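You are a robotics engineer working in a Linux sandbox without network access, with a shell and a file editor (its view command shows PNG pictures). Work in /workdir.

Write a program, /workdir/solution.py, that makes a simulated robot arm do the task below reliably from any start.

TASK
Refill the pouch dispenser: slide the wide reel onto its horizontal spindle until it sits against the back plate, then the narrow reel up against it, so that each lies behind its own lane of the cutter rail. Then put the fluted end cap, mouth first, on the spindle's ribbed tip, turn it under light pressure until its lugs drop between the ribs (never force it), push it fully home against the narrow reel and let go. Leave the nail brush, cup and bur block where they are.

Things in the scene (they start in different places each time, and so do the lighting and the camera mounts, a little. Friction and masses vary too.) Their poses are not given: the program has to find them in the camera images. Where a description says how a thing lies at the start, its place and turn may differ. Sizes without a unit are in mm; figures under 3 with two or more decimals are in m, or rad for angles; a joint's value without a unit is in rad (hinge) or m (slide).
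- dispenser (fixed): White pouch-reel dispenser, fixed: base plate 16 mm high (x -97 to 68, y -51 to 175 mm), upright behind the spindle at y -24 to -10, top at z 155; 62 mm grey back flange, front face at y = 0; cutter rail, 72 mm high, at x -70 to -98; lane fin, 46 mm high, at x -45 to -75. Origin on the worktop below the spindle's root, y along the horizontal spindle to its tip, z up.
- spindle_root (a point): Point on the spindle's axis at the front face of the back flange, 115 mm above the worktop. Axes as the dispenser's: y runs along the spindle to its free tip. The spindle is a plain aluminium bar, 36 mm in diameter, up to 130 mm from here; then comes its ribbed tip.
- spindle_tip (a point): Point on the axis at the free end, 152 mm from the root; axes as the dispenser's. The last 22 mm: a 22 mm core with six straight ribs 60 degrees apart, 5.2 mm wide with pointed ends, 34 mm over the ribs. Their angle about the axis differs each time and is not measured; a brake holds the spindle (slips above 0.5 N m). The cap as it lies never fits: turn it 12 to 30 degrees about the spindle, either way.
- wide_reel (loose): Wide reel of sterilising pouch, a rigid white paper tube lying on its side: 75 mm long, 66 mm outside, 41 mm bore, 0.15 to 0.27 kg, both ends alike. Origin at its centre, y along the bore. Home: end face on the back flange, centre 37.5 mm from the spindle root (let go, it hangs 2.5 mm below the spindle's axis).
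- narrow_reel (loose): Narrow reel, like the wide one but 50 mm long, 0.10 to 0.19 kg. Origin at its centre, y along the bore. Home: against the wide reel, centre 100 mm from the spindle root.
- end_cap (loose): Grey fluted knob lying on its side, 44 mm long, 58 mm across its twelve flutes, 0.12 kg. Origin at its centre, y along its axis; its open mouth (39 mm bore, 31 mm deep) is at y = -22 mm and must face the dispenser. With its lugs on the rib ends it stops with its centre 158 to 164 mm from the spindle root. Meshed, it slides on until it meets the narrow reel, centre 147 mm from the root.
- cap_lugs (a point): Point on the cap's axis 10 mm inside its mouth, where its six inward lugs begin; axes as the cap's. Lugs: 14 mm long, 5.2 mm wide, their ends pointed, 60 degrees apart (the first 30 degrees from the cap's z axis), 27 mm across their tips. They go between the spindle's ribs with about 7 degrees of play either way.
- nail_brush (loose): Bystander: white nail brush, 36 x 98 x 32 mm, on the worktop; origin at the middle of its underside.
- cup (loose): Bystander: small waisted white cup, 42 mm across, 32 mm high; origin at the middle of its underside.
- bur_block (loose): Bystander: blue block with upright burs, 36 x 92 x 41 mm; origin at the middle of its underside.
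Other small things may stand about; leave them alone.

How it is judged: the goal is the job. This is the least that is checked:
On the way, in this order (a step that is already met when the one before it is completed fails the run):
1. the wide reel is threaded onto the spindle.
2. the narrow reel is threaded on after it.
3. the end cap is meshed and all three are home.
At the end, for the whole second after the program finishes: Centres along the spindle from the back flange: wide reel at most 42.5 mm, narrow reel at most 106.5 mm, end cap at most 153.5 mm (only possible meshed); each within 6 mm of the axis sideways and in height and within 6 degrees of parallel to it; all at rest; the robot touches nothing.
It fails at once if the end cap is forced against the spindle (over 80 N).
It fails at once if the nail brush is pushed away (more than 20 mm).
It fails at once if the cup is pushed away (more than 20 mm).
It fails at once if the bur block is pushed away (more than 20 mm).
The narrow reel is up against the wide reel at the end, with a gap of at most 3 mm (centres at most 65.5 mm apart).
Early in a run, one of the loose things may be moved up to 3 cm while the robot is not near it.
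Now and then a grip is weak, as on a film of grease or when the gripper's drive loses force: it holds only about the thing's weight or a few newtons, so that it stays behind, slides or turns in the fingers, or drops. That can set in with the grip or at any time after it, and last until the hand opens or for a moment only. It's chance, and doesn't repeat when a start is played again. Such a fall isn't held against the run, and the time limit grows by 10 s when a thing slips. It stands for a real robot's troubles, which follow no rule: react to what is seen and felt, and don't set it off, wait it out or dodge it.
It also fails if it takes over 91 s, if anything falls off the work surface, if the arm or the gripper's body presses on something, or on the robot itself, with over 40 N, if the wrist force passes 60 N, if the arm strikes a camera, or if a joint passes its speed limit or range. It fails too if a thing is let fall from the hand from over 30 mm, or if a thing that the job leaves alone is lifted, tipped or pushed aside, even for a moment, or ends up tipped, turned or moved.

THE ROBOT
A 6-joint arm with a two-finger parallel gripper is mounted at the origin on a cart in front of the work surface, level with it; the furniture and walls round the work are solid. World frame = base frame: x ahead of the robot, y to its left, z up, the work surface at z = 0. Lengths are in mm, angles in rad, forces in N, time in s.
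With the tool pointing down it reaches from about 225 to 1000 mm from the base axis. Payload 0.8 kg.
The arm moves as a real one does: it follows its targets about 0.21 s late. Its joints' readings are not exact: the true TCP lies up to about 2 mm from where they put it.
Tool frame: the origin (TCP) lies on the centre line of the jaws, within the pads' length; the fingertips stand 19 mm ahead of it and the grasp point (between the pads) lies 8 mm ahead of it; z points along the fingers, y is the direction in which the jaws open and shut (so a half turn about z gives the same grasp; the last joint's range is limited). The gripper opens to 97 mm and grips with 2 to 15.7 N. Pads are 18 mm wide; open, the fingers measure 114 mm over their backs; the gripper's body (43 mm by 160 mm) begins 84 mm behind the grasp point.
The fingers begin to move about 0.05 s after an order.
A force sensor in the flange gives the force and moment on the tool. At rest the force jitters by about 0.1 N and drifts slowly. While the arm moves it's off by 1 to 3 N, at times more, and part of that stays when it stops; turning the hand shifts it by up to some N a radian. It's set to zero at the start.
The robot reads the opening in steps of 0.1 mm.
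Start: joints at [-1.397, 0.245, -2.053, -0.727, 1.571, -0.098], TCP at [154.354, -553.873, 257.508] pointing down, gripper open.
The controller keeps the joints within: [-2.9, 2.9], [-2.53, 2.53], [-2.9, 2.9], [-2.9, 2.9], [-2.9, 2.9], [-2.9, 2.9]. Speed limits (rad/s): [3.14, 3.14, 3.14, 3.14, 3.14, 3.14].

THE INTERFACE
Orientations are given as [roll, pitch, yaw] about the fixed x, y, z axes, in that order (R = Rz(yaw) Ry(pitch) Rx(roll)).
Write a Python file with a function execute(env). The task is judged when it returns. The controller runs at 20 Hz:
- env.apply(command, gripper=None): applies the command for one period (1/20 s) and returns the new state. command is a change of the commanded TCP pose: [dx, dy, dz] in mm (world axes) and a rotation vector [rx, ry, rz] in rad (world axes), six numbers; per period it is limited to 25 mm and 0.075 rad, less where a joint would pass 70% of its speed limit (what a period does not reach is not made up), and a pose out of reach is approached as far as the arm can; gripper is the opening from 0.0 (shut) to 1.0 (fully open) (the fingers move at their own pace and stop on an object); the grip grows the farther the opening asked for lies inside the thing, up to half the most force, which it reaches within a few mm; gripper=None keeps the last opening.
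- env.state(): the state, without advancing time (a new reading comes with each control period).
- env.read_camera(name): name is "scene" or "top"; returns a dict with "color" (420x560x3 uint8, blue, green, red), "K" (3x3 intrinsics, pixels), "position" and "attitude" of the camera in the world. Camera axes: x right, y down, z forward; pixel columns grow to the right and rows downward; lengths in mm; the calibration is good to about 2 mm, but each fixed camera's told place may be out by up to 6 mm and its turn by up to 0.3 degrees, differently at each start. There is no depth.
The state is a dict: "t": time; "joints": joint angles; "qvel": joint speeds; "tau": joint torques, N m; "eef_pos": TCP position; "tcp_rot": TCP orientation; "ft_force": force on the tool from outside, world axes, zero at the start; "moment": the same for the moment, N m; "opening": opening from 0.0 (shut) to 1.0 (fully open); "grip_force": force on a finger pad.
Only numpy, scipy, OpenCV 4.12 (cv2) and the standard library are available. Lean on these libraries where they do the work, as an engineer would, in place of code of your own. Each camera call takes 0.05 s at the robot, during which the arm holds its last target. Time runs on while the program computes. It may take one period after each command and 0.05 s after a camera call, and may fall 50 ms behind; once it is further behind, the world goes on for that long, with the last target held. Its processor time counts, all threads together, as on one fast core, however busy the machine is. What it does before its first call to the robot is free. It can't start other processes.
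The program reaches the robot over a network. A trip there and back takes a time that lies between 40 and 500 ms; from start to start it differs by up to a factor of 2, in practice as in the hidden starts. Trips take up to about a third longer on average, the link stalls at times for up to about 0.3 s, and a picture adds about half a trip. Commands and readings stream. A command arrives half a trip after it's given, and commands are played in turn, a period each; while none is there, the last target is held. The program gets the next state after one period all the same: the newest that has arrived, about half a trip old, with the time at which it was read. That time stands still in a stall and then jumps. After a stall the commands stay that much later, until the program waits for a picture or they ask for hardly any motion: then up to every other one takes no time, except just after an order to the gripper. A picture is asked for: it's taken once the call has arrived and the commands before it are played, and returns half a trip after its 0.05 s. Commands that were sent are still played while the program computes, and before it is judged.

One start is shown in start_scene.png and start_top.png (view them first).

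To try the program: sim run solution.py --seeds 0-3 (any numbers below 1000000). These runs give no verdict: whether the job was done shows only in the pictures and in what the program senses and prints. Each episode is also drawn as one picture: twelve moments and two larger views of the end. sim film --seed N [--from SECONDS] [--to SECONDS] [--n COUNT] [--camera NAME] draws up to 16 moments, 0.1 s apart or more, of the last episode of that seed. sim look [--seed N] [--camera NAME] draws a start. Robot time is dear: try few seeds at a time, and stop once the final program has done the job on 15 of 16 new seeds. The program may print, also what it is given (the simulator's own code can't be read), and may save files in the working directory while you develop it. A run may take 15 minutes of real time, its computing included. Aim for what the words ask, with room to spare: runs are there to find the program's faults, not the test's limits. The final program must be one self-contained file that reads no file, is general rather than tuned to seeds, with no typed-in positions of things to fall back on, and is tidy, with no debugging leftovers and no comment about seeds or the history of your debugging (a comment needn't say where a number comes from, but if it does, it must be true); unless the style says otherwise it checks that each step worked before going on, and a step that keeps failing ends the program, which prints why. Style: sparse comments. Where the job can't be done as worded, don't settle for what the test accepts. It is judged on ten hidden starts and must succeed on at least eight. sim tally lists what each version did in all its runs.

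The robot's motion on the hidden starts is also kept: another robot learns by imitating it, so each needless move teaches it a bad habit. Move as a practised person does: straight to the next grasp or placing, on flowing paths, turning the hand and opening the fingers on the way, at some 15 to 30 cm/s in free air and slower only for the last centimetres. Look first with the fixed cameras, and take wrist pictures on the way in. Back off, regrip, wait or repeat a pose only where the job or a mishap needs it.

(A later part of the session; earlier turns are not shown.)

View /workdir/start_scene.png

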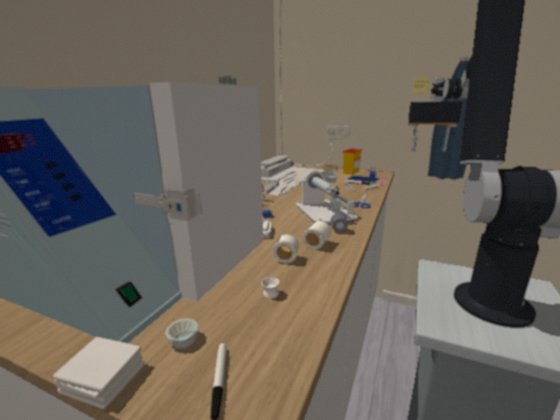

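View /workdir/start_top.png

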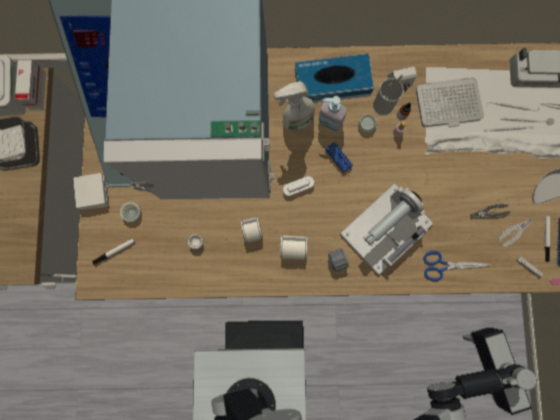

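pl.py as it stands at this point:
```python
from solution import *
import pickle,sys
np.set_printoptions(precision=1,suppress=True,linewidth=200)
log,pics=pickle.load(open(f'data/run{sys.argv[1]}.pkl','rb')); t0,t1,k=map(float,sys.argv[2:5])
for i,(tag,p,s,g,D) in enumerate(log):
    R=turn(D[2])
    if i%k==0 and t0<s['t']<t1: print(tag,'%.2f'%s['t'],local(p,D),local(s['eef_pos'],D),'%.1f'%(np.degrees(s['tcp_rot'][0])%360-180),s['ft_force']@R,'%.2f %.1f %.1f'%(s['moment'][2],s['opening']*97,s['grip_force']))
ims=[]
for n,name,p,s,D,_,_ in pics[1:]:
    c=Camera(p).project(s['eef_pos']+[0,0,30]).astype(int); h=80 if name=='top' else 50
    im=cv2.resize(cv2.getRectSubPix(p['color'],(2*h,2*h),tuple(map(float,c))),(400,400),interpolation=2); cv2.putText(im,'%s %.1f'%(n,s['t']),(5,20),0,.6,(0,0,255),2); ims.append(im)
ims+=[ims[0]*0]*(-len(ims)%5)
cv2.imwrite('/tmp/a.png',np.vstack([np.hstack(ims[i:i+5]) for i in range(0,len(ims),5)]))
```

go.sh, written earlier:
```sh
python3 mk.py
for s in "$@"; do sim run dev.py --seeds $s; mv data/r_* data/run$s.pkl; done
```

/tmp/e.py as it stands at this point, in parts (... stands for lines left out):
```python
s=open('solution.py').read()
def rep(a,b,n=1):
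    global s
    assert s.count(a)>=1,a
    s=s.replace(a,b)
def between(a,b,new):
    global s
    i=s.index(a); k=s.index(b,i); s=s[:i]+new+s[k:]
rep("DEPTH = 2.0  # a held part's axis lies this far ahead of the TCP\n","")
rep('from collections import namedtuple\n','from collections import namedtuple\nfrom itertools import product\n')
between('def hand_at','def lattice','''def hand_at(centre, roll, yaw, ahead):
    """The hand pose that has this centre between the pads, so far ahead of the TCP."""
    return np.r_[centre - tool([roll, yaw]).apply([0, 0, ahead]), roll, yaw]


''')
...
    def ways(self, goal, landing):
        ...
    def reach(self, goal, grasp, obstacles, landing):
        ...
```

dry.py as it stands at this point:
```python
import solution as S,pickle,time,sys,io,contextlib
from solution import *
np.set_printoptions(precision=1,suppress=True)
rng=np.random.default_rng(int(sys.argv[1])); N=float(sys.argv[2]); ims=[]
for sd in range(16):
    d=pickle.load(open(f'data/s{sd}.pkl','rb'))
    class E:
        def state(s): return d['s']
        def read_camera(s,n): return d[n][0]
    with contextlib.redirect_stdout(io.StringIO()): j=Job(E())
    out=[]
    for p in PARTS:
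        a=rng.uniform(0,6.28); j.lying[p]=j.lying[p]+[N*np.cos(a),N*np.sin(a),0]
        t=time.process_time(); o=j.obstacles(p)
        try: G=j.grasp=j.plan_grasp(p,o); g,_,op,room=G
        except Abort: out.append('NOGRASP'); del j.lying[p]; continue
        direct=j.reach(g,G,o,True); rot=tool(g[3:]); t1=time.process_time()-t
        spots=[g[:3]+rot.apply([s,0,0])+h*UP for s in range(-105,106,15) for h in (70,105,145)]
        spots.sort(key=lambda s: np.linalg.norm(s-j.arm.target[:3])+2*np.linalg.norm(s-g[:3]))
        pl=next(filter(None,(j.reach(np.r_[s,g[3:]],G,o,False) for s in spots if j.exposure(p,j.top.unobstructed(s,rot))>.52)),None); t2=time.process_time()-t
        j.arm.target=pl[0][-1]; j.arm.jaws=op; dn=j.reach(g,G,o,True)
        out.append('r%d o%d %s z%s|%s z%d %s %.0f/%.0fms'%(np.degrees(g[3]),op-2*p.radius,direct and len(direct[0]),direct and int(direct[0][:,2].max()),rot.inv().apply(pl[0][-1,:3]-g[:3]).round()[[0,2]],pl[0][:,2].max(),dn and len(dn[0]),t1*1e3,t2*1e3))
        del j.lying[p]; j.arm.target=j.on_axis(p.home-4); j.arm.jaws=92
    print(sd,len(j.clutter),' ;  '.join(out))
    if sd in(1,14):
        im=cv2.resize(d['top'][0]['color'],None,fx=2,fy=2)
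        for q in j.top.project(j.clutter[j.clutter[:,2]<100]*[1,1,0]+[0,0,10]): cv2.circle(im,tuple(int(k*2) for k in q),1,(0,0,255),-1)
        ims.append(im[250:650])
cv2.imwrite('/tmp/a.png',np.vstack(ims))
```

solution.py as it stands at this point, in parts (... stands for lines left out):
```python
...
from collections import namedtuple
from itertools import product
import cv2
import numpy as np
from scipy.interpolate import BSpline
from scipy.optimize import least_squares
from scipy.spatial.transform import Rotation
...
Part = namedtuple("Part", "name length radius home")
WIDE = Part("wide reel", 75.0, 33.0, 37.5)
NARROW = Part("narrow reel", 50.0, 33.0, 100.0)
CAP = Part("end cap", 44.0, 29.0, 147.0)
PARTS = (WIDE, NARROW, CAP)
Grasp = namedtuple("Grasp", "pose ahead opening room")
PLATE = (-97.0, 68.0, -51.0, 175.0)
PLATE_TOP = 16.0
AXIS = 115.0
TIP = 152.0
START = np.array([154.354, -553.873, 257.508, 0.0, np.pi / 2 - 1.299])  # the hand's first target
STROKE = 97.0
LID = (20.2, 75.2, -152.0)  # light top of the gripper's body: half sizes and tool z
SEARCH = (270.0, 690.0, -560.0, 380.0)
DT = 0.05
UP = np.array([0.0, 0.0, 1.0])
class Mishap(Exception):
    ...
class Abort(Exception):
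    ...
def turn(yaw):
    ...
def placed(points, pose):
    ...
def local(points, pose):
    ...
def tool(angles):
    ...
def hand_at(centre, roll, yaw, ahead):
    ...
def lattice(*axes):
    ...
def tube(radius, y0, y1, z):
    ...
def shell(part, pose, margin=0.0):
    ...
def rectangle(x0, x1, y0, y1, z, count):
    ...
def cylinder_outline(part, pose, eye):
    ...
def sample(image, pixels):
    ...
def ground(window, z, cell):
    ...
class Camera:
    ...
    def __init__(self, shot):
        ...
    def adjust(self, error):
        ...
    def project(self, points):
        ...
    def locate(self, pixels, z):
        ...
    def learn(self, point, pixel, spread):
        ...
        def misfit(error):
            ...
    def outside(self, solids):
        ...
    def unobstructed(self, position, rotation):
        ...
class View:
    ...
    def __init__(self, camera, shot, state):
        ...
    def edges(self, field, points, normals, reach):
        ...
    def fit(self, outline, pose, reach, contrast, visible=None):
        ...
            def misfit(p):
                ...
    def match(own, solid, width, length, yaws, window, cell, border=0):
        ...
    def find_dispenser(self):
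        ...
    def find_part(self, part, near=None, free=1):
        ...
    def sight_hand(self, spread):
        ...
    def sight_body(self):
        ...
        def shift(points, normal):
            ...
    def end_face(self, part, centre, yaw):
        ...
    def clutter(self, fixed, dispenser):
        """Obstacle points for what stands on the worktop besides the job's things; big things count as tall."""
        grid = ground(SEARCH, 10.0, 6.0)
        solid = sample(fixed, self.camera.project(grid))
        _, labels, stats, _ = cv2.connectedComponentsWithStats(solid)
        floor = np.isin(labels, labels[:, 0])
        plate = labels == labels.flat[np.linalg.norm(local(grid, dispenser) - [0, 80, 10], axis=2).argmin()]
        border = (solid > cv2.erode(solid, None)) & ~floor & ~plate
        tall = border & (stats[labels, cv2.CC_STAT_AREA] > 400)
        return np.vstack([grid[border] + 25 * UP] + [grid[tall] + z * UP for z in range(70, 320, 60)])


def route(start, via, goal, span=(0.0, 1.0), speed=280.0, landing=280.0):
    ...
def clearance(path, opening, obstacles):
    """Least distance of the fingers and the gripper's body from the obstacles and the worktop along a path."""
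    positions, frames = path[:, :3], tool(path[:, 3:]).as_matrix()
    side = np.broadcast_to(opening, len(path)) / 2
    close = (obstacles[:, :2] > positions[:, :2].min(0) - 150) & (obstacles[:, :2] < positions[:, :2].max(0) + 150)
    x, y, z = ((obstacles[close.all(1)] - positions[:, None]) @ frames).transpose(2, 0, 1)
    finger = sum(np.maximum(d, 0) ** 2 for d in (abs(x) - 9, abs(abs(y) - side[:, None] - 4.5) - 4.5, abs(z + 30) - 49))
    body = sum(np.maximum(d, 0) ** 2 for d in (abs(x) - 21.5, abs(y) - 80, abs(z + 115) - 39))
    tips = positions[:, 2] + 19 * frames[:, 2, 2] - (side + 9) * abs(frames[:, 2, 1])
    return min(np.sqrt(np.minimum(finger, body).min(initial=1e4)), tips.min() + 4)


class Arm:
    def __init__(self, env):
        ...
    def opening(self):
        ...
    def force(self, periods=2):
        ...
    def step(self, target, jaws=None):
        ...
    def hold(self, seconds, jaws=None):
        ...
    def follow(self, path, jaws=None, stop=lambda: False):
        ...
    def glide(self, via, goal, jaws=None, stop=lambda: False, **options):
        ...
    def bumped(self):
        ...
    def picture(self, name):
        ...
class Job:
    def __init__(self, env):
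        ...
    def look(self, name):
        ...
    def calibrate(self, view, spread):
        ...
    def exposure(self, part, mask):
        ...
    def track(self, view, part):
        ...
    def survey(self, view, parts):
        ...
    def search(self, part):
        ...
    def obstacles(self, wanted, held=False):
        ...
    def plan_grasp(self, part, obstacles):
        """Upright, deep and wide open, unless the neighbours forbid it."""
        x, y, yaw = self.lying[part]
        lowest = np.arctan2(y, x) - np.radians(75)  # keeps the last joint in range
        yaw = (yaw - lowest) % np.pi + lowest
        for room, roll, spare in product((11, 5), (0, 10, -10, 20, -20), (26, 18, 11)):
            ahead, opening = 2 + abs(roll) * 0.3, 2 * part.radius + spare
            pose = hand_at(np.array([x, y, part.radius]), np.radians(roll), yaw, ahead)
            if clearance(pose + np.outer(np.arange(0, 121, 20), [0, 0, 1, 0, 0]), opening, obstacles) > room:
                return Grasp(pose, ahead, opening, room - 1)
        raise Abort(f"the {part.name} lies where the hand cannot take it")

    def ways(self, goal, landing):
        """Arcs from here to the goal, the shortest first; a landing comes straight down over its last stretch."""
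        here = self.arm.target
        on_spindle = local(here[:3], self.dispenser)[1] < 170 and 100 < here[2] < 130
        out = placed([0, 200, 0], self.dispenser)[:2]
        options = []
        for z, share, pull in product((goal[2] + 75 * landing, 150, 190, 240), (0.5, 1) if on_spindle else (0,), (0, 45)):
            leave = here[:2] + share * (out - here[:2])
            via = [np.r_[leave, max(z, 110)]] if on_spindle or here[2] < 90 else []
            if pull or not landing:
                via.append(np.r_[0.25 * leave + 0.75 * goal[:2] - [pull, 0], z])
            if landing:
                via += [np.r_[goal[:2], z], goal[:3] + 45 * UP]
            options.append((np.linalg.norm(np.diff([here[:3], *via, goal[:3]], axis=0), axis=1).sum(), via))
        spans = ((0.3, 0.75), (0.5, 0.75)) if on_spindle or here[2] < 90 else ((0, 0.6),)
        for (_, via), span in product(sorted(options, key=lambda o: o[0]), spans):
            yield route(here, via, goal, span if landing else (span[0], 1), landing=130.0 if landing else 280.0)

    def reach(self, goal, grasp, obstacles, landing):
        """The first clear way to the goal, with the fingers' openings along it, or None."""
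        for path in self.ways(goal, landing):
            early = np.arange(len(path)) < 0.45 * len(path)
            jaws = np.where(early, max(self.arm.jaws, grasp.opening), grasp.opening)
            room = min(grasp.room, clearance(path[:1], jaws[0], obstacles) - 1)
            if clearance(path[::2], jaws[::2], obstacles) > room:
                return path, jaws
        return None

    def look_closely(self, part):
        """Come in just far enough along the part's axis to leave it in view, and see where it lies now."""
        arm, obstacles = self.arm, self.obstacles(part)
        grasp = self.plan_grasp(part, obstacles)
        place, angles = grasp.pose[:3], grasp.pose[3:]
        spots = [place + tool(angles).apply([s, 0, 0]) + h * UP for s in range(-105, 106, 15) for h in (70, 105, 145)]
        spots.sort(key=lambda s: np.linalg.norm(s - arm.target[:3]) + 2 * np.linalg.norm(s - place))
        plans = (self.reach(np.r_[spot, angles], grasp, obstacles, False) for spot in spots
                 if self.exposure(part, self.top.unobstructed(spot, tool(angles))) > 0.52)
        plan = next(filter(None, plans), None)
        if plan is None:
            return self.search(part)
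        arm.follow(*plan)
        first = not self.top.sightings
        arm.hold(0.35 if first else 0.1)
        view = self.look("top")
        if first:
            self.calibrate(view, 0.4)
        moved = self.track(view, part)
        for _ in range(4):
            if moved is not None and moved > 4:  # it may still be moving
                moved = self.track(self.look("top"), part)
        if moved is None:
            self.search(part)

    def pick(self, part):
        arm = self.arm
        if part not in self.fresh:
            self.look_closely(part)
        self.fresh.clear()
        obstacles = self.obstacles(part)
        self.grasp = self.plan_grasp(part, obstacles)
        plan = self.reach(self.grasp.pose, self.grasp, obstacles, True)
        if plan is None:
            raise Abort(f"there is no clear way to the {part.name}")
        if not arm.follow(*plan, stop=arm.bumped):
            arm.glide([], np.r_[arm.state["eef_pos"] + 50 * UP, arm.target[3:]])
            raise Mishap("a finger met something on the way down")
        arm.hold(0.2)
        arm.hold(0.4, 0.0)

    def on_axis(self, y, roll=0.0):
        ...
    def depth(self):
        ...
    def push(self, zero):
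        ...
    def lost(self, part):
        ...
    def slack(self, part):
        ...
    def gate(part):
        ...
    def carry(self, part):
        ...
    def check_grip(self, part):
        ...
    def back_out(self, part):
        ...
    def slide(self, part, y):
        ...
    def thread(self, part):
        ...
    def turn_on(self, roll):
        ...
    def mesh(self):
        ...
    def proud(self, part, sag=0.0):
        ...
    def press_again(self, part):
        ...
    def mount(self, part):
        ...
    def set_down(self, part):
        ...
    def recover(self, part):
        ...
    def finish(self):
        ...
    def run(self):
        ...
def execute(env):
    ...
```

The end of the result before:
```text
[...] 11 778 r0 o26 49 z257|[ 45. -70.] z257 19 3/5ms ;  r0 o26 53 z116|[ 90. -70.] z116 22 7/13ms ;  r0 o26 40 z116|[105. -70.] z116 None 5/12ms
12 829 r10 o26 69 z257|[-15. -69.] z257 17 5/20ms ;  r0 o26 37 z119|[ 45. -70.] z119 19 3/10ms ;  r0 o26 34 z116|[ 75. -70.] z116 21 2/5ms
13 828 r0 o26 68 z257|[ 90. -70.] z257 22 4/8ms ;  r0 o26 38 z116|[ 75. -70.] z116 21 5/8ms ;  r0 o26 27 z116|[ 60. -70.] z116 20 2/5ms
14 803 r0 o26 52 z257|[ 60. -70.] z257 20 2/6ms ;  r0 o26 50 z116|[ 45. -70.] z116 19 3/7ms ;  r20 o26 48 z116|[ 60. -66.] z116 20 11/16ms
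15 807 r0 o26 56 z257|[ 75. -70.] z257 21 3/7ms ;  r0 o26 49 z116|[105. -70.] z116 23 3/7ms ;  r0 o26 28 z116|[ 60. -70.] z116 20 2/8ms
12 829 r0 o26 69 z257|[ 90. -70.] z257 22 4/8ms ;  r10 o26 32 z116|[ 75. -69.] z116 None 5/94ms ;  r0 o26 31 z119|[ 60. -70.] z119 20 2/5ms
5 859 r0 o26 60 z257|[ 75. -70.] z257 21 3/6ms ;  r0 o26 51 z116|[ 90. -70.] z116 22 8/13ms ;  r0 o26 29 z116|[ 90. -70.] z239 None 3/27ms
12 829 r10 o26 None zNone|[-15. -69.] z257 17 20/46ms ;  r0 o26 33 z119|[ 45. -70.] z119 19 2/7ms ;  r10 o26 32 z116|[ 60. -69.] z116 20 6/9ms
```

```bash
cd /workdir; head -7 /tmp/e.py > /tmp/h.py; cat /tmp/h.py - > /tmp/e.py <<'E'
    i=s.index(a); k=s.index(b,i); s=s[:i]+new+s[k:]
E
sed -i '7a\    global s' /tmp/e.py; python3 - <<'E'
open('/tmp/h.py','w').write('''s=open('solution.py').read()
def rep(a,b):
    global s
    assert s.count(a)>=1,a
    s=s.replace(a,b)
def between(a,b,new):
    global s
    i=s.index(a); k=s.index(b,i); s=s[:i]+new+s[k:]
import atexit; atexit.register(lambda: open('solution.py','w').write(s))
''')
E
cat /tmp/h.py - <<'E' | python3 -
rep("def ways(self, goal, landing):","def ways(self, here, goal, landing):")
rep('''last stretch."""
        here = self.arm.target
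''','''last stretch."""
''')
rep("def reach(self, goal,","def reach(self, here, goal,")
rep("self.ways(goal, landing)","self.ways(here, goal, landing)")
between("        plans = (self.reach(np.r_[spot","        arm.follow(*plan)",'''        for spot in spots:
            goal = np.r_[spot, angles]
            if (self.exposure(part, self.top.unobstructed(spot, tool(angles))) > 0.52
                    and clearance(np.linspace(goal, np.r_[place[:2], goal[2:]], 6), grasp.opening, obstacles) > grasp.room):
                plan = self.reach(arm.target, goal, grasp, obstacles, False)
                if plan:
                    break
        else:
            return self.search(part)
''')
rep("""        plan = self.reach(self.grasp.pose, self.grasp, obstacles, True)
""","""        plan = (self.reach(self.grasp.pose, self.grasp, obstacles, True)
                or self.reach(self.grasp.pose, self.grasp._replace(room=3), obstacles, True))
""")
rep("def ways(self, here, goal, landing):","def ways(self, goal, landing):")
rep('''last stretch."""
''','''last stretch."""
        here = self.arm.target
''')
rep("def reach(self, here, goal,","def reach(self, goal,")
rep("self.ways(here, goal, landing)","self.ways(goal, landing)")
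rep("self.reach(arm.target, goal,","self.reach(goal,")
E
sed -i 's/if j.exposure(p,j.top.unobstructed(s,rot))>.52/if j.exposure(p,j.top.unobstructed(s,rot))>.52 and clearance(np.linspace(np.r_[s,g[3:]],np.r_[g[:2],s[2],g[3:]],6),op,o)>room/' dry.py; for i in 1 2 3 4 5 6 7; do python3 dry.py $i 30 | grep "None\|NOG"; done;  bash go.sh 0 6;python3 pl.py 0 20 40 3;python3 pl.py 6 20 40 3
```

```text
5 859 r0 o26 60 z257|[ 75. -70.] z257 21 3/6ms ;  r0 o26 51 z116|[ 90. -70.] z116 22 8/14ms ;  r0 o26 29 z116|[ 90. -70.] z239 None 4/25ms
12 829 r10 o26 None zNone|[  90. -103.] z257 None 15/22ms ;  r0 o26 33 z119|[ 45. -70.] z119 19 2/6ms ;  r10 o26 32 z116|[ 60. -69.] z116 20 6/9ms
seed 0: ran (31.48 s, 0.29 s of it while the program computed)
  peaks (forces smoothed over 0.04 s; joint_speed as a share of its limit): {'wrist_N': 10.89, 'joint_speed': 0.47}
      find wide reel [449.39 -14.77   0.7 ] 0.91
      find narrow reel [412.   102.74  -0.37] 0.92
      find end cap [ 452.45 -185.47   -0.02] 0.91
      lid [4.4  1.45 0.01] 0.93
      find wide reel [445.04 -17.32   0.72] 0.96
      grip [-1. -1.] 0.97 7.2
      lid [ 0.51  0.82 -0.  ] 0.94
      find narrow reel [407.16 100.76  -0.36] 0.91
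      find end cap [ 447.51 -187.55   -0.02] 0.92
      grip [ 0. -2.] 0.98 16.4
      lid [0.07 0.32 0.  ] 0.9
      find end cap [ 447.47 -187.85   -0.02] 0.91
      grip [ 0. -1.] 0.99 22.9
      proud [-1.  0.] 0.98 -1.0 142.3
      proud [1. 0.] 0.99 -3.7 245.0
    Done: both reels and the end cap are home.
seed 6: ran (30.23 s, 0.28 s of it while the program computed)
  peaks (forces smoothed over 0.04 s; joint_speed as a share of its limit): {'wrist_N': 14.14, 'joint_speed': 0.44}
      find wide reel [ 501.03 -104.78    0.03] 0.97
      find narrow reel [ 394.88 -154.85    0.1 ] 0.97
      find end cap [511.5  -0.6   0.4] 0.89
      lid [-0.57 -2.09  0.02] 0.83
      find wide reel [ 500.97 -102.41    0.02] 0.99
      grip [1. 0.] 0.99 6.8
      lid [2.59 2.28 0.  ] 0.92
      find narrow reel [ 393.08 -154.69    0.09] 0.97
      find end cap [509.86  -0.38   0.38] 0.9
      grip [ 0. -2.] 0.98 14.6
      lid [ 0.32 -0.19  0.01] 0.91
      find end cap [509.79  -0.15   0.39] 0.87
      grip [2. 1.] 0.99 22.7
      proud [0. 0.] 0.99 -1.7 145.8
      proud [1. 0.] 0.98 -3.1 244.7
    Done: both reels and the end cap are home.
pick 20.10 [ 17.7 190.6 108. ] [ -0.3 117.3 110.6] -0.1 [-1.7 -1.2 -0.4] -0.00 92.0 0.0
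pick 20.23 [ 30.8 223.3 103.5] [  4.9 145.7 108.1] -0.1 [-2.4  0.7 -0.9] 0.00 92.0 0.0
pick 20.40 [ 36.2 237.   77.7] [ 15.9 183.  105.6] -0.1 [-0.4  0.4  0.7] -0.01 90.2 0.0
pick 20.55 [ 36.2 237.   54.8] [ 28.  213.2 101.3] 0.2 [ 0.5 -0.5  0.1] -0.00 84.3 0.0
pick 20.70 [ 36.2 237.   38.9] [ 34.4 227.8  83.8] 0.4 [ 2.3 -1.1 -0.9] -0.00 84.0 0.0
pick 20.86 [ 36.2 237.   31.5] [ 35.6 232.6  60.5] 0.3 [ 1.4 -1.8  0.1] 0.00 84.0 0.0
pick 20.99 [ 36.2 237.   31. ] [ 35.7 233.7  46. ] 0.2 [ 1.  -2.   0.3] 0.01 84.0 0.0
pick 21.14 [ 36.2 237.   31. ] [ 35.7 235.3  35.9] 0.1 [ 1.9 -0.8  0.1] 0.01 84.0 0.0
pick 21.29 [ 36.2 237.   31. ] [ 36.1 236.2  32.6] 0.1 [ 1.9 -0.7 -0.1] 0.00 83.4 0.0
pick 21.44 [ 36.2 237.   31. ] [ 36.3 236.6  31.8] 0.1 [ 1.6 -0.7  0.5] 0.01 65.4 0.0
carry 21.60 [ 36.2 237.   35.2] [ 36.4 236.6  31.7] 0.1 [ 1.  -0.1  3.7] 0.01 58.4 7.8
carry 21.75 [ 36.2 237.   57. ] [ 36.4 236.6  31.7] 0.1 [0.5 1.  4.9] 0.01 58.4 7.8
carry 21.89 [ 36.2 237.   93.9] [ 35.5 237.9  31.9] -0.3 [ 1.5 -2.1 -2.4] 0.01 58.4 7.8
carry 22.05 [ 28.9 232.3 129.4] [ 34.8 239.   49.3] -0.6 [ 1.1 -1.2 -1.5] -0.02 58.4 7.8
carry 22.15 [  4.1 208.3 123.9] [ 34.4 239.6  69. ] -0.7 [ 1.7 -0.8 -2.5] -0.01 58.4 7.8
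carry 22.35 [  0.1 188.  118.1] [ 27.5 237.2 110.2] -0.5 [ 0.8  1.8 -0.6] 0.01 58.4 7.8
carry 22.49 [ -0. 184. 117.] [ 15.5 228.6 119.2] -0.4 [-1.   1.3 -1.2] 0.01 58.4 7.8
carry 22.66 [ -0. 184. 117.] [  6.3 212.4 120.9] -0.2 [-1.7  1.2 -0.5] 0.01 58.4 7.8
turn_on 23.05 [  0.1 182.1 117. ] [  0.6 187.1 116.9] -0.1 [-2.2  0.8 -0.6] 0.02 58.4 7.8
turn_on 23.18 [  0.1 179.1 117. ] [  0.1 185.2 116.8] -0.2 [-1.8  2.  -1.9] -0.00 58.4 7.8
turn_on 23.34 [  0.2 176.2 117. ] [ -2.1 181.1 116.9] -1.6 [-0.9  1.2 -1.4] 0.01 58.4 7.8
turn_on 23.49 [  0.3 173.3 117. ] [ -2.  178.3 116.9] -3.4 [-0.8  2.1 -1.3] 0.02 58.4 7.8
turn_on 23.65 [  0.4 170.4 117. ] [ -0.8 176.  116.9] -5.7 [-2.3  1.  -1.7] 0.01 58.4 7.8
turn_on 23.79 [  0.4 167.5 117. ] [ -0.1 173.7 116.9] -7.8 [-0.8  1.5 -1.5] -0.01 58.4 7.8
turn_on 23.95 [  0.5 165.8 116.9] [  0.3 170.8 116.8] -10.2 [-0.8  1.  -2.4] 0.00 58.4 7.8
turn_on 24.06 [  0.5 164.9 116.9] [  0.5 168.7 116.8] -11.8 [-1.5  1.3 -3.1] -0.00 58.4 7.8
turn_on 24.06 [  0.5 163.9 116.9] [  0.5 168.7 116.8] -11.8 [-1.5  1.3 -3.1] -0.00 58.4 7.8
turn_on 24.40 [  0.5 162.9 116.9] [  0.5 165.5 116.9] -13.7 [-1.6  0.7 -1.8] -0.01 58.4 7.8
turn_on 24.50 [  0.5 162.  116.9] [  0.4 165.3 116.9] -13.9 [-1.9  1.  -2. ] -0.00 58.4 7.8
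turn_on 24.68 [  0.5 161.  116.9] [  0.5 164.4 116.9] -14.1 [-1.5  1.8 -1.6] -0.03 58.4 7.8
turn_on 24.84 [  0.5 160.1 116.9] [  0.5 163.3 116.9] -14.5 [-1.1  1.5 -2. ] -0.01 58.4 7.8
turn_on 24.98 [  0.5 159.2 116.9] [  0.5 162.5 116.9] -14.7 [-1.6  1.2 -2.2] -0.01 58.4 7.8
turn_on 25.14 [  0.6 158.2 116.9] [  0.5 161.5 116.9] -15.0 [-1.5  1.5 -2.1] -0.01 58.4 7.8
turn_on 25.29 [  0.6 157.3 116.9] [  0.6 161.  116.7] -15.3 [-1.1  3.1 -1.4] -0.12 58.4 7.8
turn_on 25.43 [  0.6 156.7 116.9] [  0.7 160.4 116.6] -15.5 [-0.7  3.6 -2.4] -0.12 58.2 7.8
turn_on 25.59 [  0.6 156.1 116.9] [  0.7 159.4 116.5] -15.9 [-0.4  4.2 -1.8] -0.16 58.2 7.8
turn_on 25.73 [  0.7 155.9 116.9] [  0.6 158.6 116.4] -16.1 [-0.7  5.7 -1.1] -0.22 58.2 7.8
turn_on 25.78 [  0.7 156.1 116.9] [  0.5 158.4 116.4] -16.3 [-0.2  6.  -1.5] -0.24 58.2 7.8
turn_on 26.02 [  0.8 156.2 116.8] [  0.5 156.9 116.6] -18.2 [-1.   6.1 -2. ] -0.27 58.2 7.9
turn_on 26.19 [  0.8 155.9 116.8] [  0.6 156.2 116.7] -19.8 [-1.6  5.7 -3.2] -0.26 58.2 7.9
turn_on 26.35 [  0.9 155.4 116.8] [  0.8 155.8 116.9] -21.3 [-1.   3.9 -3.9] -0.16 58.2 7.9
turn_on 26.48 [  0.9 154.5 116.8] [  0.9 155.6 117.1] -22.6 [-1.1  3.3 -3.6] -0.13 58.2 7.8
turn_on 26.63 [  0.9 153.5 116.8] [  1.  155.3 117.2] -24.1 [-1.   3.  -4.2] -0.08 58.2 7.9
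turn_on 26.80 [  0.9 152.1 116.8] [  1.1 154.8 117.2] -25.6 [-1.3  1.9 -3.5] -0.06 58.2 7.9
turn_on 26.92 [  0.9 150.3 116.8] [  1.1 154.5 117.1] -26.2 [-1.3  2.4 -3.3] -0.10 58.2 7.9
turn_on 26.92 [  0.9 148.6 116.8] [  1.1 154.5 117.1] -26.2 [-1.3  2.4 -3.3] -0.10 58.2 7.9
turn_on 27.24 [  0.9 147.  116.8] [  1.4 153.  116.8] -26.5 [-0.2  2.5 -3.7] -0.09 58.2 7.9
turn_on 27.39 [  0.9 145.3 116.8] [  2.  151.6 116.9] -26.6 [-1.9  3.1 -2.9] -0.16 58.2 7.9
turn_on 27.54 [  0.9 143.5 116.8] [  2.3 150.9 116.5] -26.6 [-2.   2.3 -4.4] -0.11 58.2 7.9
turn_on 27.68 [  0.9 141.7 116.8] [  2.1 148.9 116.4] -26.5 [-1.   3.6 -4.9] -0.20 58.2 7.9
turn_on 27.84 [  0.9 140.3 116.8] [  2.1 147.3 116.5] -26.5 [ 0.6  7.6 -1. ] -0.52 58.2 7.8
mount 28.39 [  0.9 140.3 116.8] [  2.  142.2 116.7] -26.4 [0.  9.3 1.1] -0.78 58.2 7.9
finish 28.42 [  0.9 141.2 116.8] [  2.  142.  116.7] -26.5 [-0.6  4.2 -2.1] -0.14 58.4 1.1
finish 28.68 [  0.7 155.3 117.6] [  0.9 139.  117.7] -26.5 [-1.5  1.2 -1.8] -0.02 83.3 0.0
finish 28.85 [  0.3 185.3 124. ] [  0.9 139.  117.6] -26.6 [-1.3  1.3 -1.8] -0.01 83.9 0.0
finish 28.99 [  0.1 208.3 134.1] [  1.  139.1 117.5] -26.5 [-1.5  1.  -1.4] -0.01 84.0 0.0
finish 29.15 [  0.  228.5 147.4] [ -0.7 146.2 114.8] -26.6 [-1.8 -0.8 -2. ] 0.02 84.0 0.0
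finish 29.28 [  0.  241.  158.2] [ -0.8 166.9 117.5] -26.3 [-3.4  0.9 -2.4] -0.02 84.0 0.0
finish 29.44 [ -0. 245. 162.] [  0.8 193.2 126.7] -21.3 [-1.7  1.  -0.4] -0.01 84.0 0.0
pick 20.10 [171.3 390.2  31. ] [168.8 388.3  43.6] 0.0 [-2.   1.2  1.2] 0.01 84.0 0.0
pick 20.15 [171.3 390.2  31. ] [168.6 388.7  39.7] -0.1 [0.2 1.3 1. ] -0.02 84.0 0.0
pick 20.41 [171.3 390.2  31. ] [169.4 390.5  31.8] -0.1 [-0.8  0.9  0.2] 0.00 84.0 0.0
carry 20.55 [171.3 390.2  32.1] [170.  390.5  31.3] -0.1 [-3.5  1.2  1.5] -0.02 75.9 0.0
carry 20.71 [171.3 390.2  48. ] [170.2 390.6  31. ] -0.1 [-6.5  2.7  4.1] 0.04 58.5 7.8
carry 20.84 [171.3 390.2  82.3] [170.2 390.6  31.1] -0.1 [-6.4  2.4  4. ] 0.03 58.5 7.8
carry 21.02 [166.  384.7 119.5] [170.1 390.7  31.1] -0.1 [-6.   2.   3.6] 0.04 58.5 7.8
carry 21.15 [139.  357.  129.1] [168.9 391.8  37.9] -0.7 [-4.3  3.6 -4.5] 0.03 58.5 7.8
carry 21.32 [111.1 328.3 130.8] [168.7 391.9  67.7] -0.8 [-3.5  3.3 -4. ] 0.04 58.5 7.8
carry 21.47 [ 83.2 299.5 129.9] [167.  386.8 102.2] -0.3 [ 1.7  1.4 -0.1] -0.02 58.5 7.8
carry 21.61 [ 55.8 270.2 128. ] [151.3 366.7 121.1] 0.1 [-0.3  0.2 -0.4] -0.02 58.5 7.8
carry 21.76 [ 29.9 239.7 125.4] [127.4 338.5 128.4] 0.2 [-1.1  1.3  0.9] -0.01 58.5 7.8
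carry 21.91 [  8.4 208.5 121.7] [ 99.9 310.  129.3] 0.1 [0.6 2.2 0.6] -0.03 58.5 7.8
carry 22.05 [  0.4 188.1 118. ] [ 72.6 284.5 129.4] 0.1 [-1.4  1.3 -1.1] -0.03 58.5 7.8
carry 22.21 [ -0. 184. 117.] [ 45.2 252.5 128.7] 0.2 [-1.   1.7 -0.1] -0.01 58.5 7.8
carry 22.37 [ -0. 184. 117.] [ 22.1 220.6 125.4] 0.1 [-2.6  1.1 -1.2] -0.01 58.5 7.8
turn_on 22.82 [  0.1 182.1 117. ] [  1.3 185.4 117.5] 0.0 [-0.9  1.9 -0.8] -0.05 58.5 7.8
turn_on 22.96 [  0.1 179.1 117. ] [  0.6 184.6 117.3] -0.0 [-1.2  1.7 -1.1] -0.01 58.5 7.8
turn_on 23.12 [  0.2 176.2 117. ] [ -1.2 182.5 117. ] -0.8 [-1.1  1.7 -1.7] -0.04 58.5 7.8
turn_on 23.23 [  0.3 173.3 117. ] [ -2.6 180.1 117. ] -2.0 [-1.2  0.7 -0.6] -0.00 58.5 7.8
turn_on 23.43 [  0.4 170.4 117. ] [ -1.3 177.1 116.9] -4.7 [-1.5  1.8 -1.5] -0.04 58.5 7.8
turn_on 23.57 [  0.4 167.5 117. ] [ -0.3 174.7 116.9] -6.9 [-1.1  1.6 -0.5] -0.01 58.5 7.8
turn_on 23.73 [  0.5 165.8 116.9] [  0.3 172.  116.9] -9.2 [-2.4  1.6 -1.5] -0.02 58.5 7.8
turn_on 23.88 [  0.5 164.9 116.9] [  0.5 169.2 116.8] -11.4 [-1.6  1.9 -2. ] -0.04 58.5 7.8
turn_on 24.02 [  0.5 164.  116.9] [  0.8 166.9 116.9] -13.0 [-0.6  1.1 -1.6] -0.01 58.5 7.8
turn_on 24.17 [  0.5 163.1 116.9] [  0.6 165.7 116.9] -13.6 [-1.9  1.3 -1.3] -0.02 58.5 7.8
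turn_on 24.32 [  0.5 162.1 116.9] [  0.4 164.7 116.9] -14.0 [-1.3  1.1 -1.7] -0.01 58.5 7.8
turn_on 24.48 [  0.5 161.1 116.9] [  0.4 163.6 116.9] -14.4 [-2.3  1.1 -1.8] 0.01 58.5 7.8
turn_on 24.62 [  0.5 160.1 116.9] [  0.5 162.7 116.9] -14.6 [-1.2  1.6 -1.8] 0.01 58.5 7.8
turn_on 24.76 [  0.5 159.2 116.9] [  0.5 161.8 116.9] -14.9 [-2.1  1.7 -1.7] -0.00 58.5 7.8
turn_on 24.92 [  0.6 158.2 116.9] [  0.5 160.8 116.9] -15.2 [-1.6  1.1 -1.5] -0.01 58.5 7.8
turn_on 25.07 [  0.6 157.2 116.9] [  0.6 160.  116.8] -15.5 [-1.1  2.3 -1. ] -0.03 58.5 7.8
turn_on 25.22 [  0.6 156.5 116.9] [  0.7 159.  116.8] -15.8 [-1.   2.2 -1.6] -0.02 58.5 7.8
turn_on 25.38 [  0.6 155.8 116.9] [  0.7 157.9 116.9] -16.1 [-0.8  2.2 -1.4] -0.05 58.5 7.8
turn_on 25.52 [  0.6 154.9 116.9] [  0.7 157.  116.9] -16.3 [-0.5  1.8 -2.2] -0.05 58.5 7.8
turn_on 25.68 [  0.6 153.9 116.9] [  0.6 156.3 116.9] -16.6 [-0.5  2.1 -2.2] -0.04 58.5 7.8
turn_on 25.82 [  0.6 152.9 116.9] [  0.7 155.4 116.9] -16.7 [-0.6  1.5 -2.2] -0.03 58.5 7.8
turn_on 25.98 [  0.6 151.2 116.9] [  0.9 154.5 117. ] -16.7 [-1.9  1.4 -1.6] -0.01 58.5 7.8
turn_on 26.12 [  0.6 149.4 116.9] [  1.2 153.7 117. ] -16.7 [-1.8  1.7 -2.1] -0.03 58.5 7.8
turn_on 26.26 [  0.6 147.6 116.9] [  1.7 152.8 117. ] -16.7 [-1.6  1.1 -1.9] -0.02 58.5 7.8
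turn_on 26.40 [  0.6 145.8 116.9] [  2.2 151.7 116.9] -16.7 [-1.9  1.3 -2.1] 0.01 58.5 7.8
turn_on 26.56 [  0.6 144.  116.9] [  2.1 149.8 116.9] -16.7 [-2.1  1.5 -1.7] 0.01 58.5 7.8
turn_on 26.73 [  0.6 142.2 116.9] [  1.3 148.4 116.4] -16.7 [-0.6  5.2  0.3] -0.11 58.4 7.8
mount 27.20 [  0.6 141.4 116.9] [  0.9 145.5 115.4] -16.8 [-1.7 12.1  3.9] -0.68 58.2 7.8
finish 27.31 [  0.6 141.4 116.9] [  0.9 145.2 115.4] -16.8 [-1.4 12.4  4.3] -0.69 58.2 7.9
finish 27.50 [  0.5 145.2 117. ] [  0.8 141.2 117.3] -16.8 [-1.2  1.3 -1.2] -0.02 72.0 0.0
finish 27.65 [  0.4 164.7 118.8] [  0.6 140.5 117.5] -16.7 [-1.4  1.5 -0.7] -0.02 83.4 0.0
finish 27.78 [  0.1 197.8 128.8] [  0.8 140.1 117.8] -16.7 [-1.9  1.2 -0.2] -0.04 83.9 0.0
finish 27.93 [  0.  227.5 146.6] [ -1.8 150.5 115.2] -16.9 [-2.4 -0.7 -1.8] 0.04 84.0 0.0
finish 28.09 [  0.  242.3 159.4] [ -1.1 178.9 121.7] -15.4 [-0.7  2.  -0.2] 0.02 84.0 0.0
finish 28.25 [  0. 245. 162.] [  1.1 210.7 136. ] -9.5 [-1.5  1.3 -1.1] -0.02 84.0 0.0
```

```bash
cd /workdir; cat > td.py <<'E'
from solution import *
import pickle,io,contextlib
np.set_printoptions(precision=1,suppress=True,linewidth=200)
for sd in (0,1,2,6,11,14):
    log,pics=pickle.load(open(f'data/run{sd}.pkl','rb'))
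    cam=Camera(pics[0][2]); si=pics[-1][5]; cam.sightings=si[:-1]; cam.learn(si[-1][:3],si[-1][3:5],si[-1][5])
    v=View(cam,pics[0][2],pics[0][3]); out=[]
    for y in (-60,-30,0,50,100,150,200):
        x=np.arange(560,640,.5); pr=sample(v.pale,cam.project(np.c_[x,x*0+y,x*0+10])); out.append(x[np.argmax(pr>pr[-20:].mean()/2)])
    print(sd,out)
log,pics=pickle.load(open(f'data/run6.pkl','rb'))
for n,p,s,g,D in log:
    if 19.3<s['t']<21.6:
        c=Rotation.from_euler('xyz',s['tcp_rot']).apply(lattice([-21.5,21.5],[-80,80],[-152,-76]))+s['eef_pos']
        print('%.2f'%s['t'],s['eef_pos'],c[c[:,0].argmax()],s['ft_force'],s['moment'].round(2)*100)
E
python3 td.py
```

```text
0 [np.float64(589.5), np.float64(593.5), np.float64(593.5), np.float64(593.5), np.float64(593.0), np.float64(592.5), np.float64(592.5)]
1 [np.float64(591.0), np.float64(592.5), np.float64(593.0), np.float64(594.0), np.float64(590.0), np.float64(592.0), np.float64(594.0)]
2 [np.float64(594.5), np.float64(590.0), np.float64(593.0), np.float64(594.5), np.float64(592.0), np.float64(594.5), np.float64(590.5)]
6 [np.float64(590.0), np.float64(594.0), np.float64(593.5), np.float64(591.0), np.float64(594.0), np.float64(593.0), np.float64(591.0)]
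11 [np.float64(589.0), np.float64(588.0), np.float64(593.0), np.float64(592.5), np.float64(591.5), np.float64(590.5), np.float64(588.5)]
14 [np.float64(589.5), np.float64(591.0), np.float64(591.5), np.float64(588.5), np.float64(591.0), np.float64(592.0), np.float64(589.5)]
19.35 [ 495.9 -104.2  105.1] [577.8 -88.9 256.9] [-0.8 -0.3 -0.2] [1. 5. 1.]
19.42 [498.6 -86.6 105. ] [580.6 -72.8 256.9] [-0.3 -0.3  1.2] [ 2.  5. -0.]
19.47 [500.9 -73.5 105.2] [582.8 -60.5 257.2] [-1.7 -0.1  0.5] [0. 6. 2.]
19.52 [503.2 -60.3 105.7] [585.  -48.1 181.9] [-1.8 -0.1  0.5] [-0.  3.  1.]
19.56 [504.9 -49.3 105.3] [586.5 -37.6 181.7] [-0.5 -0.3  1.6] [3. 2. 0.]
19.62 [506.7 -34.7 103.1] [588.3 -23.4 179.5] [-0.2  0.6  2.5] [5. 4. 0.]
19.67 [508.  -24.3  99. ] [589.6 -13.2 175.6] [-1.   1.6  2.5] [6. 4. 0.]
19.72 [509.1 -16.7  93.1] [590.7  -5.7 169.7] [-0.6  1.1  2.5] [ 5.  6. -0.]
19.77 [509.5 -11.8  85.9] [591.2  -0.9 162.4] [-14.7  -2.7   5.7] [-4. 51. -2.]
19.80 [509.5  -9.5  80.9] [591.2   1.3 157.3] [-11.   -1.1   4.3] [-1. 36. -0.]
19.87 [509.3  -6.5  71. ] [591.1   4.3 147.3] [-11.9  -0.4   4.7] [ 2. 28.  6.]
19.91 [509.2  -5.3  65.1] [591.1   5.4 141.4] [-13.3   0.1   5.1] [ 5. 26.  7.]
19.96 [509.2  -4.3  58.6] [591.1   6.4 134.8] [-13.5   0.2   6.2] [ 5. 25. 10.]
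20.02 [509.1  -3.6  51.8] [591.1   7.  127.9] [-12.5   0.3   6.7] [ 8. 20.  8.]
20.07 [508.9  -3.3  46.6] [591.    7.3 122.7] [-7.2  1.3  2.9] [6. 9. 4.]
20.10 [508.8  -3.1  43.6] [590.9   7.5 119.6] [-2.3 -0.1  1.2] [1. 2. 1.]
20.15 [508.4  -2.8  39.7] [590.7   7.7 191.6] [-0.6  1.2  1. ] [ 4.  4. -2.]
20.15 [508.4  -2.8  39.7] [590.7   7.7 191.6] [-0.6  1.2  1. ] [ 4.  4. -2.]
20.15 [508.4  -2.8  39.7] [590.7   7.7 191.6] [-0.6  1.2  1. ] [ 4.  4. -2.]
20.15 [508.4  -2.8  39.7] [590.7   7.7 191.6] [-0.6  1.2  1. ] [ 4.  4. -2.]
20.37 [507.7  -1.2  32.1] [590.3   9.4 183.8] [-1.5  0.3 -0.2] [1. 3. 1.]
20.41 [508.   -1.   31.8] [590.5   9.7 183.6] [-1.1  0.3  0.2] [1. 5. 0.]
20.47 [508.5  -0.8  31.6] [590.9   9.9 183.5] [-4.6 -1.   1.9] [-3.  5. -5.]
20.52 [508.5  -0.7  31.4] [590.9  10.1 183.3] [-4.2 -0.5  1.5] [-1.  8. -2.]
20.55 [508.5  -0.6  31.3] [590.9  10.2 183.2] [-3.6 -0.9  1.5] [-1.  7. -2.]
20.60 [508.5  -0.5  31.2] [590.9  10.3 183.1] [-5.9 -1.9  2.3] [-3. 10. -2.]
20.67 [508.6  -0.4  31.1] [590.9  10.3 183. ] [-6.8 -1.2  2.3] [ 8.  4. -7.]
20.71 [508.6  -0.4  31. ] [590.9  10.4 182.9] [-6.9 -1.4  4.1] [-15.  36.   4.]
20.74 [508.6  -0.4  31. ] [590.9  10.4 182.9] [-6.5 -1.4  3.9] [-17.  36.   1.]
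20.79 [508.6  -0.4  31.1] [590.9  10.4 182.9] [-6.8 -1.4  4. ] [-16.  39.   1.]
20.84 [508.6  -0.4  31.1] [590.9  10.4 182.9] [-6.7 -1.5  4. ] [-18.  39.   3.]
20.91 [508.6  -0.4  31. ] [590.9  10.4 182.9] [-7.  -1.5  4. ] [-19.  37.   3.]
20.96 [508.6  -0.4  31.1] [590.9  10.4 182.9] [-6.8 -1.6  4.3] [-19.  38.   2.]
21.02 [508.5  -0.4  31.1] [591.   10.4 182.9] [-6.1 -1.7  3.6] [-17. -17.   4.]
21.07 [507.6  -0.2  31.4] [590.9  10.5 182.8] [-1.7  0.1 -2.6] [-0.  9.  2.]
21.12 [507.   -0.1  34.3] [590.9  10.4 185.4] [-2.2 -0.7 -2.7] [-2. 13.  2.]
21.15 [506.9  -0.1  37.9] [591.   10.4 188.8] [-5.5  0.6 -4.5] [-2. 24.  3.]
21.19 [506.7  -0.1  43.5] [591.1  10.4 194.3] [-7.3 -0.2 -5.5] [-5. 39.  9.]
21.24 [506.6  -0.1  51.9] [591.1  10.4 202.7] [-6.9  1.6 -4.9] [-2. 41.  5.]
21.32 [506.7  -0.1  67.7] [591.   10.4 218.4] [-4.7  0.9 -4. ] [-5. 27.  4.]
21.36 [506.7  -0.1  77.3] [591.   10.4 228.1] [-4.8  0.9 -3. ] [-1. 30.  4.]
21.42 [507.3  -1.1  91.2] [591.    9.9 242.4] [-2.8  2.2 -2. ] [ 9. 16.  4.]
21.47 [508.1  -5.4 102.2] [590.8   6.3 253.8] [ 0.7  2.1 -0.1] [10. -2. -2.]
21.52 [508.  -12.5 110.9] [590.   -0.1 262.8] [ 0.6  2.  -0.4] [ 7. -2. -2.]
21.57 [507.  -21.8 117.2] [588.7  -8.8 193.2] [-1.   0.1 -0.4] [ 5.  2. -2.]
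```

```bash
cd /workdir; cat /tmp/h.py - <<'E' | python3 -
rep("    return min(np.sqrt(np.minimum(finger, body).min(initial=1e4)), tips.min() + 4)","    return np.sqrt(np.minimum(finger, body).min(initial=1e4)) if tips.min() > 2.5 else 0.0")
rep("from the obstacles and the worktop along a path.","from the obstacles along a path; 0 if the tips reach the worktop.")
rep("solid = sample(fixed, self.camera.project(grid))","solid = sample(cv2.dilate(fixed, None), self.camera.project(grid))")
rep("product((11, 5),","product((10, 4),")
rep("Least distance of the fingers and the gripper's body from the obstacles along a path; 0 if the tips reach the worktop.","Least distance of fingers and body from the obstacles along a path; 0 if the tips reach the worktop.")
rep("_replace(room=3)","_replace(room=2)")
E
python3 dry.py 0 0 | cut -c1-200;for i in 1 2 3 4 5 6 7; do python3 dry.py $i 30 | grep "None\|NOG"; done; bash go.sh 6 2 14 3 12 | grep -v "find\|lid"
```

```text
0 803 r0 o26 61 z257|[-45. -70.] z257 19 3/8ms ;  r0 o26 51 z116|[ 75. -70.] z116 21 6/10ms ;  r0 o26 27 z116|[ 45. -70.] z116 19 2/5ms
1 845 r0 o26 61 z257|[ 75. -70.] z257 21 3/7ms ;  r0 o26 42 z116|[ 30. -70.] z116 18 2/5ms ;  r0 o26 37 z116|[ 60. -70.] z116 20 5/10ms
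2 760 r0 o26 58 z257|[ 60. -70.] z257 20 3/6ms ;  r0 o26 42 z116|[ 45. -70.] z116 19 2/5ms ;  r0 o26 51 z116|[105. -70.] z116 23 5/9ms
3 812 r0 o26 52 z257|[ 45. -70.] z257 19 3/6ms ;  r0 o26 47 z116|[ 60. -70.] z116 20 13/23ms ;  r0 o26 49 z116|[-30. -70.] z116 18 8/18ms
4 847 r0 o26 65 z257|[ 75. -70.] z257 21 4/8ms ;  r0 o26 35 z116|[ 45. -70.] z116 19 5/8ms ;  r0 o26 35 z116|[ 60. -70.] z116 20 2/6ms
5 829 r0 o26 59 z257|[ 60. -70.] z257 20 3/7ms ;  r0 o26 51 z116|[ 90. -70.] z116 22 6/11ms ;  r0 o26 29 z116|[ 90. -70.] z189 39 4/22ms
6 821 r0 o26 57 z257|[ 60. -70.] z257 20 3/6ms ;  r0 o26 36 z116|[ 60. -70.] z116 20 2/6ms ;  r10 o26 40 z116|[-45. -69.] z116 19 5/14ms
7 818 r0 o26 47 z257|[  75. -105.] z257 22 2/12ms ;  r0 o26 44 z116|[ 45. -70.] z116 19 2/6ms ;  r0 o26 42 z116|[ 75. -70.] z116 21 3/6ms
8 807 r0 o26 60 z257|[ 75. -70.] z257 21 3/8ms ;  r0 o26 42 z116|[ 30. -70.] z116 18 3/10ms ;  r0 o26 46 z116|[ 75. -70.] z116 21 7/15ms
9 829 r0 o26 68 z257|[-30. -70.] z257 18 3/9ms ;  r0 o26 48 z116|[ 60. -70.] z116 20 10/17ms ;  r0 o26 32 z116|[ 45. -70.] z116 19 3/6ms
10 832 r0 o26 61 z257|[-45. -70.] z257 19 3/8ms ;  r0 o26 36 z116|[ 45. -70.] z116 19 3/6ms ;  r0 o26 48 z116|[-30. -70.] z116 18 3/8ms
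11 785 r0 o26 51 z257|[ 45. -70.] z257 19 3/5ms ;  r0 o26 55 z116|[ 90. -70.] z116 22 6/14ms ;  r0 o26 41 z116|[ 90. -70.] z116 22 3/9ms
12 844 r0 o26 67 z257|[ 90. -70.] z257 22 3/8ms ;  r0 o26 32 z116|[ 45. -70.] z116 19 3/7ms ;  r0 o26 33 z116|[ 75. -70.] z116 21 2/6ms
13 841 r0 o26 67 z257|[ 90. -70.] z257 22 3/7ms ;  r0 o26 40 z116|[ 75. -70.] z116 21 4/9ms ;  r0 o26 28 z116|[ 60. -70.] z116 20 2/5ms
14 853 r0 o26 54 z257|[ 60. -70.] z257 20 3/6ms ;  r0 o26 49 z116|[ 45. -70.] z116 19 2/7ms ;  r10 o26 50 z116|[-15. -69.] z116 17 8/20ms
15 793 r0 o26 57 z257|[ 75. -70.] z257 21 2/6ms ;  r0 o26 49 z116|[105. -70.] z116 23 3/7ms ;  r0 o26 29 z116|[ 60. -70.] z116 20 2/5ms
6 821 r0 o18 56 z257|[ 60. -70.] z257 20 3/8ms ;  r0 o26 39 z116|[ 60. -70.] z116 20 3/7ms ;  NOGRASP
5 829 r0 o26 60 z257|[ 75. -70.] z257 21 2/6ms ;  r0 o26 51 z116|[ 90. -70.] z116 22 8/14ms ;  r0 o26 29 z116|[ 90. -70.] z239 None 4/27ms
seed 6: ran (30.89 s, 0.3 s of it while the program computed)
  peaks (forces smoothed over 0.04 s; joint_speed as a share of its limit): {'wrist_N': 12.31, 'joint_speed': 0.44}
      grip [1. 0.] 0.99 6.9
      grip [ 0. -2.] 0.98 14.5
      grip [2. 0.] 0.99 22.8
      proud [1. 0.] 0.99 -3.1 145.4
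      proud [1. 0.] 0.98 -3.1 244.4
    Done: both reels and the end cap are home.
seed 2: ran (49.52 s, 0.27 s of it while the program computed)
  peaks (forces smoothed over 0.04 s; joint_speed as a share of its limit): {'wrist_N': 15.09, 'joint_speed': 0.46}
      grip [ 1. -1.] 0.99 7.0
      grip [ 0. -4.] 0.99 15.2
      grip [-1. -3.] 0.99 18.8
      grip [1. 1.] 0.98 27.5
      proud [-4. -8.] 0.97 20.2 148.8
    end cap: it stayed behind as the hand went on
      grip [0. 1.] 0.99 40.3
      proud [ 4. -1.] 0.94 -5.9 145.7
      proud [1. 0.] 0.99 -3.5 244.7
    Done: both reels and the end cap are home.
seed 14: ran (57.05 s, 0.28 s of it while the program computed)
  peaks (forces smoothed over 0.04 s; joint_speed as a share of its limit): {'wrist_N': 12.92, 'joint_speed': 0.42}
      grip [ 1. -1.] 0.98 6.6
      grip [0. 0.] 0.98 16.8
      grip [ 0. -5.] 0.97 25.4
    end cap: it has shifted in the fingers
      grip [-2. -1.] 0.98 32.4
      grip [ -2. -10.] 0.96 39.9
    end cap: it has shifted in the fingers
      grip [2. 2.] 0.98 46.6
      proud [ 1. -1.] 0.98 -1.3 149.8
      proud [ 0. -1.] 0.9 0.0 244.8
    Done: both reels and the end cap are home.
seed 3: ran (33.13 s, 0.27 s of it while the program computed)
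  peaks (forces smoothed over 0.04 s; joint_speed as a share of its limit): {'wrist_N': 13.76, 'joint_speed': 0.53}
      grip [0. 0.] 0.99 6.6
      grip [0. 0.] 0.99 15.7
      grip [0. 0.] 0.99 24.4
      proud [0. 0.] 0.97 -1.0 144.4
      proud [-1.  1.] 0.87 -0.6 244.5
    Done: both reels and the end cap are home.
seed 12: ran (32.62 s, 0.29 s of it while the program computed)
  peaks (forces smoothed over 0.04 s; joint_speed as a share of its limit): {'wrist_N': 12.65, 'joint_speed': 0.43}
      grip [0. 0.] 0.97 7.7
      grip [-1. -2.] 0.97 14.8
      grip [-1.  0.] 0.98 21.8
      proud [0. 1.] 0.99 -4.2 146.0
      proud [0. 0.] 0.98 -2.1 245.0
    Done: both reels and the end cap are home.
Traceback (most recent call last):
  File "/workdir/dry.py", line 21, in <module>
    j.arm.target=pl[0][-1]; j.arm.jaws=op; dn=j.reach(g,G,o,True)
                 ~~^^^
TypeError: 'NoneType' object is not subscriptable
```

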